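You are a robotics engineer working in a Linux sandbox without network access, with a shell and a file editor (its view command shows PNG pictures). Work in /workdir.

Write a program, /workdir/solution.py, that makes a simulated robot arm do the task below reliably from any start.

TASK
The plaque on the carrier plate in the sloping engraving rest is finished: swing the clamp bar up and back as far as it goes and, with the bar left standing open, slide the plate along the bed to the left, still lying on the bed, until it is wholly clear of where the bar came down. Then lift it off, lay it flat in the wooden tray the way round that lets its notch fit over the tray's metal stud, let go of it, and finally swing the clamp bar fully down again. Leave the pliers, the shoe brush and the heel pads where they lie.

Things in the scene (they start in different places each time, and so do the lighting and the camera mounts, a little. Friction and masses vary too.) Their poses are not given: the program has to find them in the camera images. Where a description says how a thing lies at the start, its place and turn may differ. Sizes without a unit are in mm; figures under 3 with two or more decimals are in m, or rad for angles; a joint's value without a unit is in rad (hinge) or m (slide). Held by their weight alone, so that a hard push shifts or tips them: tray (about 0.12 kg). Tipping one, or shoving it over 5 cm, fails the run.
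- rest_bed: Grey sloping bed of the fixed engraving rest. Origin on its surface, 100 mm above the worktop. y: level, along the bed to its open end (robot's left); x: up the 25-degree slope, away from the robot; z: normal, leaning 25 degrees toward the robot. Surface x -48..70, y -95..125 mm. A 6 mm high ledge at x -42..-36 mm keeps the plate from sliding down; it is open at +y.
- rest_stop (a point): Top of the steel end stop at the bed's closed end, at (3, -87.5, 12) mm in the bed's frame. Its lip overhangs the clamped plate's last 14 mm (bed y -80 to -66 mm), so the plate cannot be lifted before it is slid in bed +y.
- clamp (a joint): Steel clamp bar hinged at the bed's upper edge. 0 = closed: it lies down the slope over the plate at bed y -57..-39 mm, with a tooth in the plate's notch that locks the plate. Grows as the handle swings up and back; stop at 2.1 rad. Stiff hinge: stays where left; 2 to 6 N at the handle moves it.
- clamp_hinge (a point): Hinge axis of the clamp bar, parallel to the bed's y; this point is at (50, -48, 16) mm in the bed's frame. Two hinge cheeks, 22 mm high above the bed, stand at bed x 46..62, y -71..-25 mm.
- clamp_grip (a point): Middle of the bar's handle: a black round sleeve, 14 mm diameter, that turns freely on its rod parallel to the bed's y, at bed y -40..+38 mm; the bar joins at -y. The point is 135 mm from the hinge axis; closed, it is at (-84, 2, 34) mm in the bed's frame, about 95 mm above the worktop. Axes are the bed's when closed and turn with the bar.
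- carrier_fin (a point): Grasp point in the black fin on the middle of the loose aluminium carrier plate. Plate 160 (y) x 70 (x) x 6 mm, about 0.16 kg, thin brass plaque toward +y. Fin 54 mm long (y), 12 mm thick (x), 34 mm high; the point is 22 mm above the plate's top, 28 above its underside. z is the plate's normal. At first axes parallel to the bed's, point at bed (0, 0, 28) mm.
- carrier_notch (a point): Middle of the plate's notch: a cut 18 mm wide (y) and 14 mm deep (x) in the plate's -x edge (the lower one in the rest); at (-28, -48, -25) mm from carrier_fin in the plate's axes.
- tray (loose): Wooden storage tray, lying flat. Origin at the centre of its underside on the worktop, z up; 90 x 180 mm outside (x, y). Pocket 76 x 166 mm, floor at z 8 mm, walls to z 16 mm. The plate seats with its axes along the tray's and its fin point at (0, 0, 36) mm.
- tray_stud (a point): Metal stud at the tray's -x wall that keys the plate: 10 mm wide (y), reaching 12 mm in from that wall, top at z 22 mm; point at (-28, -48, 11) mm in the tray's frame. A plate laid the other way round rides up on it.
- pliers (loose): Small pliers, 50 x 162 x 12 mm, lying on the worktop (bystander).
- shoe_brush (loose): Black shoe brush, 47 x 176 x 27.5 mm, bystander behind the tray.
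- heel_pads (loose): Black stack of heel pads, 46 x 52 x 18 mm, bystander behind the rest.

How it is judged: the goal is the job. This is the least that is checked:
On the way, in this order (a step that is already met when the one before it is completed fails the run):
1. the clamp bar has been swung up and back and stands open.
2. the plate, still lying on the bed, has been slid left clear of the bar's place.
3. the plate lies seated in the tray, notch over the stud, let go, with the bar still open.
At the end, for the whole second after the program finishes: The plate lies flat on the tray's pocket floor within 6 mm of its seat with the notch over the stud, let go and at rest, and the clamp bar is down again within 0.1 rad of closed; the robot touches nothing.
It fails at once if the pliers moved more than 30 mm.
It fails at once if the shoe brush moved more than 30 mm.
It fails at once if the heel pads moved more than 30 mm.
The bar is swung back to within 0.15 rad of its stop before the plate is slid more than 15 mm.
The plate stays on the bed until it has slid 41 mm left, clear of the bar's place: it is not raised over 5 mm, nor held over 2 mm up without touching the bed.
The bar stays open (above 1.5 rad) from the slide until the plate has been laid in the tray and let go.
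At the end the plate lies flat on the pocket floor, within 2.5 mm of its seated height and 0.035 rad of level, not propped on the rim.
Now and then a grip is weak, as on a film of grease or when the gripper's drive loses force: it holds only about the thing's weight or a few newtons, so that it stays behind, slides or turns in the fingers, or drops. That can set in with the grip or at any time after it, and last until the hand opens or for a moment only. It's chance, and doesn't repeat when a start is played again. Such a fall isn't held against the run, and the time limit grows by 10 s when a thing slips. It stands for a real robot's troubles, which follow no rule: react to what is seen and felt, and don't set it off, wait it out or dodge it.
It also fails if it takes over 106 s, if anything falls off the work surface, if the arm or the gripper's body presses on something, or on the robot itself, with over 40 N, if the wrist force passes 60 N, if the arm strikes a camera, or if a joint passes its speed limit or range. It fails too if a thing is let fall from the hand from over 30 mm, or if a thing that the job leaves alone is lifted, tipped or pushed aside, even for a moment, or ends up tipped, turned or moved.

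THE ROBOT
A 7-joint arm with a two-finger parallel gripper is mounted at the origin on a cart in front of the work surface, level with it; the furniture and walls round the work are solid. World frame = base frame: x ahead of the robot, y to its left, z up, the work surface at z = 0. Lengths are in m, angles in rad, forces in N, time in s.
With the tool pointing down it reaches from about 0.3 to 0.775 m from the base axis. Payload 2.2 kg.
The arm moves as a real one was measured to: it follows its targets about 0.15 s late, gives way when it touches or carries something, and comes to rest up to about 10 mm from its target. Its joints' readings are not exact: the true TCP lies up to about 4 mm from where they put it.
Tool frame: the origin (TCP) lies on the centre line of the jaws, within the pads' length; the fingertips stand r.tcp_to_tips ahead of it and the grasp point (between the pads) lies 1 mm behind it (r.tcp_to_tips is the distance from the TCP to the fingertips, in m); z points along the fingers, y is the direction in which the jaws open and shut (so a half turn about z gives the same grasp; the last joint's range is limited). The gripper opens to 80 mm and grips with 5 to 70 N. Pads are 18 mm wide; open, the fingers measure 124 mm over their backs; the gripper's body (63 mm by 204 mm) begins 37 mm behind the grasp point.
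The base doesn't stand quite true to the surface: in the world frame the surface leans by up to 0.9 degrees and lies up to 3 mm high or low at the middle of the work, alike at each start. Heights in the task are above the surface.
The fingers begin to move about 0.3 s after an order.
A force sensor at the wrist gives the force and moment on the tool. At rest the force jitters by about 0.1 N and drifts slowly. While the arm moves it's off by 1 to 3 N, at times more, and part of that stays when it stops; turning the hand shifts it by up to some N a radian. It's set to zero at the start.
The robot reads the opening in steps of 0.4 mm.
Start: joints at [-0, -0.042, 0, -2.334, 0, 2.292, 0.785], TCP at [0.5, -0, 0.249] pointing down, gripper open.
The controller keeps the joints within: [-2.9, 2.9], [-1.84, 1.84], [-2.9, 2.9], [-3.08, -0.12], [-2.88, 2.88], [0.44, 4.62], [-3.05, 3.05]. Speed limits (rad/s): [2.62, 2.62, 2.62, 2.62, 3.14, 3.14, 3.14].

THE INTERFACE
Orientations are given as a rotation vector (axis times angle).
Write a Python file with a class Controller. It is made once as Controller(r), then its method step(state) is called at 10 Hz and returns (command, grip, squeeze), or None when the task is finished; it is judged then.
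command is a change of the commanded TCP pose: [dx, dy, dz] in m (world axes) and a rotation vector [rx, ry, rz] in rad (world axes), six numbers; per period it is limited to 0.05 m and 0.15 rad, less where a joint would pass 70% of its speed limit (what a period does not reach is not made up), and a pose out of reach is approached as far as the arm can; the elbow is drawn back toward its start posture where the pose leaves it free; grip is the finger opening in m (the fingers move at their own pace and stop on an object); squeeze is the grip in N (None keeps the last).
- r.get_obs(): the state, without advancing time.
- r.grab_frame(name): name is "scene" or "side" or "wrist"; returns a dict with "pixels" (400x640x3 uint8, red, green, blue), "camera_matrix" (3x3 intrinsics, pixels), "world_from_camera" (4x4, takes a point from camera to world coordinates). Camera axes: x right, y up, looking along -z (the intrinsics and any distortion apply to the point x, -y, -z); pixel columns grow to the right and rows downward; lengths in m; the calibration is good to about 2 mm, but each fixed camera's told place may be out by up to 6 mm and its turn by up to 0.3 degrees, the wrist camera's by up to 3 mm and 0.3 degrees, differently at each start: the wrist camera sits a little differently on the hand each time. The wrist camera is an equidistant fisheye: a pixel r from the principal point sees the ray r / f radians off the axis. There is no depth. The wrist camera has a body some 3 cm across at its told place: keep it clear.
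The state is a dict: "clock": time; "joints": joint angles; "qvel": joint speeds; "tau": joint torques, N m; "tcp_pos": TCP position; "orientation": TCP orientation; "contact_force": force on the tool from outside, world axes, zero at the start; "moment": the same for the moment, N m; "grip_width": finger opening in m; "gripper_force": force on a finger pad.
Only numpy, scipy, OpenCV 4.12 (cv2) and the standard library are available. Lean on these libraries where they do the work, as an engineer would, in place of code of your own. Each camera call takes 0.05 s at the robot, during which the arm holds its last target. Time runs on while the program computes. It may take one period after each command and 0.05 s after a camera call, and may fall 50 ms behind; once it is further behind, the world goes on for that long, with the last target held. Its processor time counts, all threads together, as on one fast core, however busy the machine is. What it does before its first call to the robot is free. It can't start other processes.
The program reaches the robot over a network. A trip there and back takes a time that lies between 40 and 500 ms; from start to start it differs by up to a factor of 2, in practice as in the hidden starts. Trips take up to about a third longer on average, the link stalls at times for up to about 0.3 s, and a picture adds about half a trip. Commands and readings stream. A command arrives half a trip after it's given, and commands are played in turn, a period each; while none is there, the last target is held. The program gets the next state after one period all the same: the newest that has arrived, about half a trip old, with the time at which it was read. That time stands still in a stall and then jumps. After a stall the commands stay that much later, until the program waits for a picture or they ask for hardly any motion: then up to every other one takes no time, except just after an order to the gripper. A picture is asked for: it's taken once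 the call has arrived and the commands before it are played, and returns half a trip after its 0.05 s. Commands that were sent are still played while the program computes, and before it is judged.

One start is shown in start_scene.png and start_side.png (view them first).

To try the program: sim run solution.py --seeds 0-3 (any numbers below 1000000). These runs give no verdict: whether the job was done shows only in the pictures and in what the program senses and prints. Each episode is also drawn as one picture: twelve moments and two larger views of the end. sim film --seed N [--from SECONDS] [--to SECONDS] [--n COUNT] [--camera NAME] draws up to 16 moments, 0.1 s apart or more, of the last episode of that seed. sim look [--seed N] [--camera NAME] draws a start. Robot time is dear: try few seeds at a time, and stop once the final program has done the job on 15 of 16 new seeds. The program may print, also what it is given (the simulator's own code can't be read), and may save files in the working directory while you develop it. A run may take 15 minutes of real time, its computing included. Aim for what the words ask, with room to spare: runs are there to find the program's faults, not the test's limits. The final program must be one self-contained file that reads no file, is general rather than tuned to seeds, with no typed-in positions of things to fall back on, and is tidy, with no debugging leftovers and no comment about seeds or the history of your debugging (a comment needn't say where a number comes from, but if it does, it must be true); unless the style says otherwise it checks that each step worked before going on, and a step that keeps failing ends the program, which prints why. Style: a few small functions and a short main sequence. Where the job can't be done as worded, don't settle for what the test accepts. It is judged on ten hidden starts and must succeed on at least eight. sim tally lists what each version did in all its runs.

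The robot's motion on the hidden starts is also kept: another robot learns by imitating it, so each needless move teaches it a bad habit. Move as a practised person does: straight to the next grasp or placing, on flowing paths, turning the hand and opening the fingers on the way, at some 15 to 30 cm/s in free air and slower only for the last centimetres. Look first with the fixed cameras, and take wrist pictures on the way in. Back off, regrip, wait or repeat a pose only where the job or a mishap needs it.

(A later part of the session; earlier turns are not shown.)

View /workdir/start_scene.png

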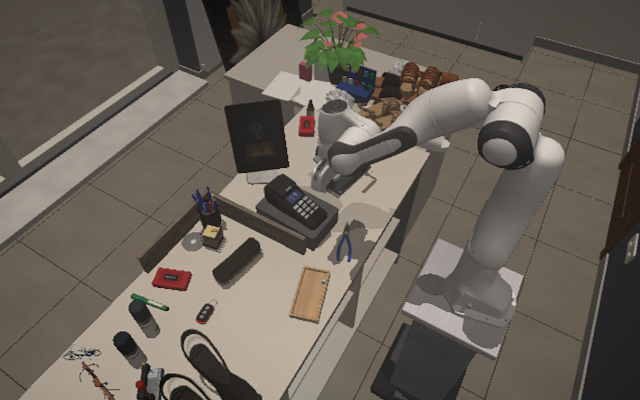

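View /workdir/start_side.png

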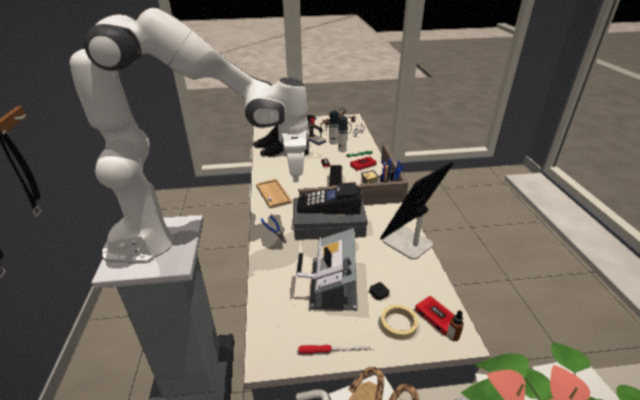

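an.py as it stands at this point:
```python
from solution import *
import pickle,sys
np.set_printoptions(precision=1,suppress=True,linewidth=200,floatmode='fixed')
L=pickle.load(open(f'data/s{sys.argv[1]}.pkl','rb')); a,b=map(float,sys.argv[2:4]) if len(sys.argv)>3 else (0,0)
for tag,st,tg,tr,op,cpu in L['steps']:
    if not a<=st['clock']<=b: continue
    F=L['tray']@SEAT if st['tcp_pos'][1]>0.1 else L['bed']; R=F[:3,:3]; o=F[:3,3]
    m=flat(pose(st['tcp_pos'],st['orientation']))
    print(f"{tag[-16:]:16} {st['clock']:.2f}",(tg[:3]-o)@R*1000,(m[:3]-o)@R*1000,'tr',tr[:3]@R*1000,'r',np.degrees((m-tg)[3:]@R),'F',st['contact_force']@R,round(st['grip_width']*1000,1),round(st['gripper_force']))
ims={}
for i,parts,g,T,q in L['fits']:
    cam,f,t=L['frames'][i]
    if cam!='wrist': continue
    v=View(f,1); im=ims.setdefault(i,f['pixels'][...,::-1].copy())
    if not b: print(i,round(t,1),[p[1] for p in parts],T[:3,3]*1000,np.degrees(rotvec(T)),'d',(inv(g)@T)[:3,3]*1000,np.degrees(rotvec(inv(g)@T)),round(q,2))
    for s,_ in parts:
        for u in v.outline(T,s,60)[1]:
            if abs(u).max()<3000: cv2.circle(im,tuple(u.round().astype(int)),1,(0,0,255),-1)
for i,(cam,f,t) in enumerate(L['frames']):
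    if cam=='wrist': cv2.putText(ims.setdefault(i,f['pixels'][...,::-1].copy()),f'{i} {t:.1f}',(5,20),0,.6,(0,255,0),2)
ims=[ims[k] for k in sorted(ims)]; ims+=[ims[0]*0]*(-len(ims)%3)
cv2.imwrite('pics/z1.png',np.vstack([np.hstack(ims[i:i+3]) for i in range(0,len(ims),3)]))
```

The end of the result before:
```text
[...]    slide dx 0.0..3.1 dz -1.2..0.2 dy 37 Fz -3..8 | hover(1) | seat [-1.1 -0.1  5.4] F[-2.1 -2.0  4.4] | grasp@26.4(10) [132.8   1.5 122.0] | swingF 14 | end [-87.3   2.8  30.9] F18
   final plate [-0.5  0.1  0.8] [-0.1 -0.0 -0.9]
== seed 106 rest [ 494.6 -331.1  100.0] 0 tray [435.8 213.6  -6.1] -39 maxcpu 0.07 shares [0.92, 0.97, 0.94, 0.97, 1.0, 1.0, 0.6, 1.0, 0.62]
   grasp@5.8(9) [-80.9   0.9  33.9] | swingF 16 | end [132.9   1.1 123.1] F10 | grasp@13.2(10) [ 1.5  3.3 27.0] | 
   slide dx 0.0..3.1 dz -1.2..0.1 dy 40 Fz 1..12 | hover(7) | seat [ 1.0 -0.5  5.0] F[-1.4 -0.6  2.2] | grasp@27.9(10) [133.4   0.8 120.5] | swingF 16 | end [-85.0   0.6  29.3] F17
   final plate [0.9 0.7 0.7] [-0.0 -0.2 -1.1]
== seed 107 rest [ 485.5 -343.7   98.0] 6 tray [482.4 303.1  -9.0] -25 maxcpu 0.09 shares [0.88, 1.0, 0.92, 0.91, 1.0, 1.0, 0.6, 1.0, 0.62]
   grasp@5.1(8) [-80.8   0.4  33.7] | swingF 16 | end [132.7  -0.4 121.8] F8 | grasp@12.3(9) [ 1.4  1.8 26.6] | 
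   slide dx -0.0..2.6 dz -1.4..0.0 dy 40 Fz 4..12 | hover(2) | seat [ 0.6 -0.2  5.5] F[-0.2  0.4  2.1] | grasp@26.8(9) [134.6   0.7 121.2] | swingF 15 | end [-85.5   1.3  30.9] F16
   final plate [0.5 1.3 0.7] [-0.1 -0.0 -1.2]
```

```bash
cd /workdir; python3 an.py 103 12.8 16 | cut -c1-150; python3 an.py 103 18.3 22 | cut -c1-150; python3 an.py 103; python3 an.py 102 12.1 14.6| cut -c1-150;  python3 an.py 103 >/dev/null
```

View /workdir/pics/z1.png

```text
plate/grasp/wait 12.88 [-0.1  4.0 25.0] [ 1.1  2.6 26.8] tr [ 0.9 -5.6  0.0] r [-0.1  0.1  0.2] F [-0.8  1.0  0.4] 45.7 0
plate/grasp/wait 13.01 [-0.1  4.0 25.0] [ 0.9  2.5 26.8] tr [ 0.9 -5.6  0.0] r [-0.1 -0.0  0.1] F [-0.7  1.0 -0.1] 35.9 0
plate/grasp/wait 13.10 [-0.1  4.0 25.0] [ 1.0  2.6 26.7] tr [ 0.9 -5.6  0.0] r [-0.1 -0.0  0.1] F [-0.5  0.8  0.3] 26.8 0
plate/grasp/wait 13.18 [-0.1  4.0 25.0] [ 1.1  2.9 26.6] tr [ 0.9 -5.6  0.0] r [-0.1 -0.1  0.1] F [-0.4  1.0  0.3] 18.5 0
e/slide_out/move 13.31 [ 0.2  4.8 25.0] [ 1.1  2.8 26.6] tr [ 0.4 -5.1 -0.7] r [-0.1 -0.1  0.0] F [-1.3  1.3  1.0] 11.7 50
e/slide_out/move 13.41 [ 0.4  7.4 25.0] [ 1.0  2.8 26.6] tr [ 0.1 -4.8 -1.1] r [-0.1 -0.1  0.0] F [-1.1  1.5  1.2] 11.7 50
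e/slide_out/move 13.52 [ 0.7 12.0 25.0] [ 1.0  2.7 26.6] tr [ 0.0 -4.6 -1.3] r [-0.1 -0.1 -0.0] F [-1.0  1.5  1.6] 11.7 27
e/slide_out/move 13.59 [ 1.0 18.5 25.0] [ 1.0  2.7 26.6] tr [-0.1 -4.5 -1.4] r [-0.1 -0.2 -0.0] F [-1.7  1.1  1.5] 11.7 26
e/slide_out/move 13.68 [ 1.1 26.3 25.1] [ 1.1  2.7 26.6] tr [-0.2 -4.4 -1.5] r [-0.1 -0.2 -0.0] F [-1.5  0.5  1.5] 11.7 26
e/slide_out/move 13.77 [ 1.1 34.3 25.1] [ 1.3  3.2 26.4] tr [-0.3 -4.6 -1.4] r [-0.2 -0.1  0.0] F [-1.3 -0.5  2.4] 11.7 26
e/slide_out/move 13.92 [ 1.1 42.3 25.1] [ 1.7  7.7 24.7] tr [-0.6 -4.6 -1.2] r [-0.2 -0.0  0.0] F [-1.9 -0.4  1.9] 11.7 26
e/slide_out/move 13.97 [ 1.1 50.3 25.1] [ 1.8 11.0 23.6] tr [-0.8 -4.6 -0.7] r [-0.1  0.0  0.0] F [-1.6  0.6  2.2] 11.7 26
e/slide_out/move 14.10 [ 1.1 56.8 25.1] [ 1.6 19.4 20.7] tr [-0.8 -4.5  0.5] r [-0.0  0.2 -0.1] F [-1.2  0.8  2.2] 11.7 26
e/slide_out/move 14.19 [ 1.1 61.5 25.1] [ 1.3 25.1 19.4] tr [-0.7 -4.5  1.6] r [-0.1  0.3 -0.1] F [-0.9 -0.4  5.2] 11.7 50
e/slide_out/move 14.31 [ 1.1 64.2 25.1] [ 1.1 33.2 19.3] tr [-0.6 -4.7  2.4] r [-0.0  0.2 -0.2] F [-1.1  0.3  3.5] 11.7 50
e/slide_out/move 14.40 [ 1.1 65.1 25.1] [ 0.5 40.6 19.1] tr [-0.4 -4.6  3.0] r [ 0.1  0.2 -0.3] F [-1.3  0.8  1.8] 11.7 50
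e/slide_out/wait 14.51 [ 1.1 65.1 25.1] [ 0.1 49.2 19.0] tr [-0.4 -4.6  3.0] r [ 0.2  0.2 -0.2] F [-1.5  0.2 -0.2] 11.7 50
tray/travel/move 14.62 [ 1.0 65.1 26.8] [ 0.1 55.8 19.3] tr [-0.1 -4.7  4.0] r [ 0.3  0.2 -0.2] F [-0.6  0.5 -1.4] 11.7 50
tray/travel/move 15.00 [ 1.0 65.2 31.3] [-0.0 60.5 21.2] tr [ 0.2 -3.6  4.9] r [ 0.3  0.2 -0.1] F [-1.1  0.8 -1.2] 11.7 50
tray/travel/move 15.09 [ 2.6 66.7 39.4] [-0.0 60.5 21.1] tr [ 0.3 -2.2  5.6] r [ 0.3  0.1 -0.1] F [-1.1  0.6 -1.1] 11.7 50
tray/travel/move 15.21 [ 7.4 71.1 51.7] [-0.0 60.3 21.4] tr [ 0.5 -1.2  6.1] r [ 0.1 -0.1 -0.2] F [-1.4  0.9 -1.0] 11.7 50
tray/travel/move 15.31 [15.3 78.3 66.9] [ 0.4 60.1 22.7] tr [ 0.4 -0.5  5.8] r [-0.1 -0.6 -0.3] F [-1.2  0.8 -1.6] 11.7 50
tray/travel/move 15.41 [26.0 89.5 81.4] [ 1.1 60.2 26.1] tr [ 0.1 -0.2  4.9] r [-0.5 -1.4 -0.4] F [-1.2  0.5 -1.1] 11.7 50
tray/travel/move 15.52 [ 37.5 105.3  91.6] [ 3.9 60.9 33.6] tr [-0.6  0.3  4.8] r [-0.9 -2.3 -0.4] F [-1.9  0.7 -0.9] 11.7 50
tray/travel/move 15.61 [ 47.9 123.8  96.8] [ 9.9 62.9 43.7] tr [-1.7  1.0  4.9] r [-1.4 -3.1 -0.4] F [-2.8  0.8  0.1] 11.7 50
tray/travel/move 15.67 [ 57.2 145.0  96.9] [15.7 65.1 51.9] tr [-2.7  1.7  5.3] r [-2.0 -4.0 -0.6] F [-2.9  0.4  0.1] 11.7 50
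tray/travel/move 15.79 [ 65.5 168.1  93.3] [31.7 76.4 71.0] tr [-3.7  2.4  5.7] r [-2.7 -4.9 -0.5] F [-0.8  0.1 -2.4] 11.7 50
tray/travel/move 15.90 [ 73.7 191.4  89.5] [45.5 96.2 84.6] tr [-4.4  2.8  6.1] r [-2.4 -5.7 -0.8] F [-1.5  2.3 -1.8] 11.7 50
lower_plate/move 18.56 [ 8.7 -3.4 81.2] [10.1 -7.5 85.4] tr [ 2.1 -0.0  1.3] r [ 0.4  1.3 -0.2] F [-0.4  0.9 -1.1] 11.7 50
lower_plate/move 18.67 [ 4.9 -1.1 75.3] [10.1 -7.7 85.4] tr [2.6 0.4 1.4] r [ 0.4  1.3 -0.2] F [-0.3  1.2 -1.5] 11.7 50
lower_plate/move 18.77 [-0.1  1.9 67.3] [10.0 -7.8 85.0] tr [2.8 1.1 1.3] r [ 0.3  1.3 -0.1] F [-0.3  0.9 -1.1] 11.7 50
lower_plate/move 18.86 [-4.7  4.6 58.9] [ 9.6 -7.3 84.1] tr [2.9 1.6 1.3] r [0.1 1.3 0.1] F [-1.2  0.7 -1.4] 11.7 50
lower_plate/move 18.96 [-7.7  6.4 51.6] [ 8.6 -5.5 81.9] tr [2.8 1.6 1.3] r [-0.2  1.2  0.3] F [ 0.0  0.6 -0.8] 11.7 50
lower_plate/move 19.07 [-9.3  7.4 45.4] [ 4.6 -2.4 76.6] tr [3.1 1.5 1.3] r [-0.4  1.1  0.5] F [-1.0  1.6 -1.9] 11.7 50
lower_plate/move 19.16 [-9.6  7.5 40.2] [-0.1  0.9 70.2] tr [3.4 1.3 1.1] r [-0.5  1.0  0.6] F [ 0.1  1.2 -1.4] 11.7 50
lower_plate/move 19.23 [-9.6  7.6 35.8] [-4.0  3.4 64.1] tr [3.7 1.3 0.9] r [-0.5  0.9  0.6] F [-1.2  1.4 -1.5] 11.7 50
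lower_plate/move 19.37 [-9.6  7.6 32.6] [-9.1  6.0 53.6] tr [3.9 1.4 0.7] r [-0.5  0.6  0.5] F [-0.3  2.4 -1.9] 11.7 50
lower_plate/move 19.47 [-9.6  7.6 30.6] [-10.5   6.3  47.3] tr [4.1 1.7 0.9] r [-0.5  0.4  0.4] F [-1.2  1.5 -1.0] 11.7 50
lower_plate/move 19.56 [-9.6  7.6 29.8] [-10.5   5.8  42.8] tr [4.2 2.1 1.1] r [-0.5  0.2  0.2] F [-1.2  1.1 -0.7] 11.7 50
lower_plate/move 19.66 [-9.6  7.6 29.8] [-10.5   5.4  38.5] tr [4.3 2.6 1.0] r [-0.5  0.0 -0.1] F [-1.1  1.4 -0.9] 11.7 50
lower_plate/wait 19.76 [-9.6  7.6 29.8] [-10.7   5.6  35.1] tr [4.5 2.9 0.9] r [-0.4 -0.1 -0.4] F [-0.4  1.0 -1.9] 11.7 50
lower_plate/move 19.82 [-9.6  7.6 29.1] [-10.8   5.9  33.4] tr [4.5 2.9 0.9] r [-0.4 -0.1 -0.6] F [-0.3  0.8 -1.7] 11.7 50
lower_plate/move 19.95 [-9.6  7.6 27.2] [-10.8   6.7  32.2] tr [4.5 2.9 0.9] r [-0.3 -0.2 -1.0] F [-0.2  1.2 -2.0] 11.7 50
lower_plate/move 20.07 [-9.6  7.6 24.1] [-10.8   7.5  31.9] tr [4.5 2.9 0.9] r [-0.2 -0.2 -1.2] F [-0.3  1.3 -1.4] 11.7 50
lower_plate/move 20.16 [-9.6  7.6 20.1] [-10.7   7.8  31.7] tr [4.5 2.9 0.9] r [-0.2 -0.2 -1.2] F [-0.3  1.1 -1.4] 11.7 50
lower_plate/move 20.23 [-9.6  7.7 16.5] [-10.6   7.8  31.4] tr [4.5 2.9 0.9] r [-0.2 -0.2 -1.2] F [-0.2  1.3 -1.4] 11.7 50
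lower_plate/move 20.36 [-9.6  7.7 14.1] [-10.7   7.4  30.6] tr [4.5 2.9 0.9] r [-0.2 -0.1 -1.2] F [-0.1  1.0 -1.3] 11.7 50
lower_plate/move 20.46 [-9.6  7.7 12.9] [-11.1   7.4  28.6] tr [4.5 2.9 0.9] r [-0.2 -0.1 -1.2] F [ 0.0  0.4 -0.9] 11.7 50
lower_plate/move 20.54 [-9.6  7.7 12.8] [-11.6   7.5  25.8] tr [4.5 2.9 0.9] r [-0.2 -0.1 -1.2] F [-0.6  1.4  4.1] 11.7 50
late/settle/wait 20.62 [-9.6  7.7 12.8] [-11.2   7.5  24.9] tr [4.5 2.9 0.9] r [-0.3 -0.1 -1.2] F [-1.7  1.4  6.2] 11.7 50
late/settle/wait 20.77 [-9.6  7.7 12.8] [-11.1   7.5  24.5] tr [4.5 2.9 0.9] r [-0.4 -0.1 -1.3] F [-1.5  1.4  6.8] 11.7 50
late/settle/wait 20.87 [-9.6  7.7 12.8] [-11.1   7.5  24.3] tr [4.5 2.9 0.9] r [-0.5 -0.1 -1.3] F [-1.5  1.3  7.4] 11.7 50
late/settle/wait 20.97 [-9.6  7.7 12.8] [-11.0   7.5  24.2] tr [4.5 2.9 0.9] r [-0.5 -0.0 -1.3] F [-1.7  1.2  7.5] 11.7 50
tray/travel/move 21.05 [-9.6  7.7 14.5] [-10.9   7.5  24.1] tr [ 5.1  3.0 -2.9] r [-0.5  0.0 -1.3] F [-2.0  1.3  8.2] 11.7 50
tray/travel/move 21.16 [-9.6  7.6 19.1] [-10.9   7.5  23.9] tr [ 5.4  3.0 -5.9] r [-0.5  0.0 -1.3] F [-1.5  1.5  7.5] 11.7 50
tray/travel/move 21.25 [-8.2  6.8 27.7] [-10.9   7.5  23.8] tr [ 5.6  3.0 -7.7] r [-0.5  0.0 -1.3] F [-1.6  1.3  7.9] 11.7 50
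tray/travel/move 21.33 [-4.3  4.3 41.4] [-10.8   7.5  23.7] tr [ 5.8  3.0 -9.5] r [-0.4  0.0 -1.3] F [-1.9  1.5  7.7] 11.7 50
tray/travel/move 21.45 [ 1.6  0.7 57.7] [-10.9   7.7  23.4] tr [ 6.2  3.0 -9.8] r [-0.3  0.1 -1.0] F [ 0.4  0.6 -0.2] 11.7 50
tray/travel/move 21.55 [ 7.5 -2.9 71.3] [-11.1   7.8  20.4] tr [ 6.6  2.9 -8.3] r [-0.0 -0.0 -0.6] F [ 0.0  1.7 -1.7] 11.7 50
tray/travel/move 21.65 [12.6 -5.9 81.3] [-9.4  7.1 19.5] tr [ 6.2  3.1 -7.7] r [ 0.2 -0.2 -0.3] F [-2.2  1.2 -1.6] 11.7 50
tray/travel/move 21.76 [15.1 -7.4 86.2] [-0.8  6.7 25.4] tr [ 4.4  3.1 -7.5] r [ 0.3 -1.1 -0.0] F [ 0.3  1.5 -4.0] 11.7 50
tray/travel/move 21.86 [15.4 -7.6 86.7] [ 9.9  4.7 37.4] tr [ 2.4  3.0 -6.9] r [ 0.3 -2.2  0.2] F [ 0.7  2.9 -4.1] 11.7 50
lower_plate/move 21.93 [14.7 -6.9 85.3] [16.7  1.9 49.4] tr [ 0.4  2.7 -5.7] r [ 0.2 -2.5  0.2] F [-0.3  1.1 -2.2] 11.7 50
survey/move      0.00 [165.2 240.7  88.6] [166.9 242.4  88.5] tr [ 0.0 -0.0  0.0] r [-0.3  0.1 -0.6] F [0.0 0.0 0.0] 80.5 0
2 0.5 ['brass', 'dark', 'dark'] [ 419.2 -261.4   97.1] [-0.2  0.1  7.9] d [  3.8 -18.8  -2.7] [-0.2  0.1 -1.6] 0.78
2 0.5 ['wood'] [477.0 288.7  -9.1] [-0.3 -0.0 22.2] d [ 3.2  2.5 -8.9] [-0.3  0.0 -0.2] 1.0
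3 3.3 ['brass', 'dark', 'dark'] [ 424.0 -257.3   98.0] [-0.1  0.0  8.9] d [5.4 3.4 0.9] [ 0.1 -0.1  1.0] 0.98
4 10.8 ['brass', 'dark'] [ 423.7 -257.6   98.9] [  1.3 -25.3   8.6] d [ 0.1 -0.3  1.0] [-0.6 -0.3 -0.0] 0.99
5 14.6 ['brass'] [ 415.9 -205.4  100.5] [  1.5 -25.0   8.5] d [ 2.4 -4.9  7.7] [-0.2 -0.1 -0.1] 1.0
6 18.0 ['brass'] [498.2 279.7  69.4] [ 0.2  1.8 21.9] d [ 0.1 -0.1  0.0] [-0.1 -0.0  0.1] 1.0
6 18.0 ['wood'] [481.1 287.7  -8.6] [-0.4 -0.0 22.0] d [ 3.4 -2.5  0.5] [-0.1  0.0 -0.1] 0.57
7 21.9 ['brass'] [517.2 289.6  58.0] [ 0.0 -2.2 22.1] d [-0.1 -0.2 -0.1] [-0.3  0.0 -0.1] 1.0
7 21.9 ['wood'] [489.8 290.9  -7.6] [-0.7 -0.0 22.1] d [ 9.3 -0.3  1.0] [-0.2  0.1  0.1] 0.62
8 25.7 ['brass'] [487.6 290.6   1.2] [-0.5  0.1 21.5] d [-0.1  0.1 -0.1] [ 0.2 -0.1  0.0] 1.0
8 25.7 ['wood'] [488.8 290.7  -7.4] [-0.7 -0.0 21.9] d [-1.0  0.2  0.2] [-0.0 -0.0 -0.2] 0.62
9 35.9 ['dark'] [ 334.4 -269.8   93.3] [  1.9 -24.9   8.7] d [-0.0 -0.5 -0.0] [-0.0 -0.0 -0.1] 0.95
9 35.9 ['dark'] [ 333.6 -270.6   95.8] [  1.5 -20.3   8.7] d [-1.0 -1.1 -8.1] [-0.0 -0.0 -0.1] 0.8
9 35.9 ['dark'] [ 333.7 -269.7   95.2] [  1.2 -15.8   8.7] d [ -1.3  -0.2 -19.7] [ 0.0  0.0 -0.1] 0.88
9 35.9 ['dark'] [ 325.0 -271.0  124.3] [  0.8 -11.2   9.0] d [-3.7 -0.3 -0.1] [-0.0 -0.0  0.1] 0.25
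9 35.9 ['dark'] [ 327.8 -270.6  137.4] [ 0.5 -6.6  8.9] d [-0.4 -0.3  1.4] [ 0.0  0.0 -0.0] 0.05
9 35.9 ['dark'] [ 328.1 -270.2  148.1] [ 0.1 -2.1  9.0] d [-0.8  0.0  1.3] [-0.0 -0.0  0.1] 0.25
9 35.9 ['dark'] [ 329.8 -270.2  157.2] [-0.3  2.5  8.9] d [-0.5 -0.2 -0.3] [-0.0 -0.0  0.0] 0.05
e/slide_out/move 12.19 [ 0.1  3.9 24.0] [ 1.8  1.5 25.9] tr [ 2.4 -3.5 -1.2] r [ 0.3 -0.2  0.7] F [-1.1  0.7  5.7] 11.7 50
e/slide_out/move 12.27 [ 0.6  6.3 24.1] [ 1.7  1.5 25.9] tr [ 1.9 -3.0 -1.7] r [ 0.3 -0.2  0.7] F [-1.3  0.7  4.7] 11.7 50
e/slide_out/move 12.38 [ 1.1 10.6 24.2] [ 1.7  1.5 25.9] tr [ 1.7 -2.8 -2.1] r [ 0.3 -0.1  0.7] F [-0.6  0.1  2.1] 11.7 50
e/slide_out/move 12.49 [ 1.6 16.9 24.3] [ 1.7  1.6 26.0] tr [ 1.6 -2.7 -2.2] r [ 0.3 -0.1  0.8] F [-0.2 -0.1  0.6] 11.7 50
e/slide_out/move 12.56 [ 1.8 24.6 24.4] [ 1.7  1.6 25.9] tr [ 1.5 -2.6 -2.3] r [ 0.3 -0.1  0.8] F [-0.4 -0.4  0.8] 11.7 50
e/slide_out/move 12.68 [ 1.8 32.6 24.4] [ 1.5  1.7 25.9] tr [ 1.5 -2.6 -2.3] r [ 0.3 -0.0  0.7] F [-0.5 -0.6  1.9] 11.7 50
e/slide_out/move 12.78 [ 1.8 40.6 24.4] [ 1.4  2.4 25.7] tr [ 1.4 -2.6 -2.5] r [0.1 0.0 0.6] F [-0.9 -1.9  4.0] 11.7 50
e/slide_out/move 12.88 [ 1.8 48.6 24.4] [ 1.7  4.4 25.6] tr [ 1.2 -2.7 -2.7] r [-0.1 -0.0  0.4] F [-1.0 -2.4  8.4] 11.7 50
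e/slide_out/move 12.99 [ 1.8 55.4 24.4] [ 2.5  8.0 25.5] tr [ 0.9 -2.6 -2.9] r [-0.2 -0.2  0.3] F [-1.2 -3.0 10.9] 11.7 50
e/slide_out/move 13.09 [ 1.8 60.3 24.4] [ 3.4 13.5 25.4] tr [ 0.5 -2.7 -3.0] r [-0.3 -0.3  0.2] F [-0.6 -2.7 10.6] 11.7 50
e/slide_out/move 13.19 [ 1.8 63.2 24.4] [ 4.0 21.2 25.3] tr [ 0.1 -2.6 -3.0] r [-0.2 -0.4  0.1] F [-0.7 -2.7 11.8] 11.7 50
e/slide_out/move 13.29 [ 1.8 64.3 24.4] [ 4.3 29.8 25.1] tr [-0.2 -2.6 -3.1] r [-0.2 -0.4  0.1] F [ 0.4 -2.7 12.0] 11.7 50
e/slide_out/wait 13.39 [ 1.8 64.3 24.4] [ 4.3 38.4 25.0] tr [-0.2 -2.6 -3.1] r [-0.2 -0.4  0.1] F [-0.2 -3.5 10.5] 11.7 50
tray/travel/move 13.49 [ 1.7 64.3 26.1] [ 4.1 46.2 24.8] tr [-0.6 -1.6 -3.1] r [-0.1 -0.4  0.1] F [-0.2 -3.0 10.2] 11.7 50
tray/travel/move 13.97 [ 1.7 64.3 30.6] [ 3.1 59.4 24.5] tr [-0.9 -0.1 -3.2] r [-0.1 -0.2 -0.1] F [ 0.3 -1.9 10.0] 11.7 50
tray/travel/move 14.09 [ 2.9 65.8 38.9] [ 3.2 59.4 24.5] tr [-1.2  1.0 -3.2] r [-0.1 -0.3 -0.0] F [-0.1 -2.2  9.8] 11.7 50
tray/travel/move 14.19 [ 6.7 70.3 51.7] [ 3.1 59.7 24.6] tr [-1.4  1.4 -3.2] r [-0.1 -0.5  0.1] F [-0.2 -2.2  7.9] 11.7 50
tray/travel/move 14.28 [13.0 77.8 67.9] [ 2.5 60.9 24.7] tr [-1.2  1.3 -3.1] r [ 0.0 -0.8  0.2] F [-0.0 -0.2  3.2] 11.7 50
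tray/travel/move 14.39 [21.3 89.1 84.1] [ 1.4 63.2 25.3] tr [-0.8  0.4 -3.1] r [ 0.2 -1.2  0.4] F [-1.5 -0.7 -2.9] 11.7 50
tray/travel/move 14.48 [ 29.5 105.3  96.7] [ 3.4 66.7 29.0] tr [-1.3 -0.8 -3.2] r [ 0.2 -2.3  0.6] F [-0.7 -1.0 -3.0] 11.7 50
tray/travel/move 14.58 [ 35.8 124.5 104.5] [ 9.4 71.6 37.8] tr [-2.6 -1.5 -2.6] r [ 0.2 -3.8  1.1] F [-1.1  0.1 -4.1] 11.7 50
```

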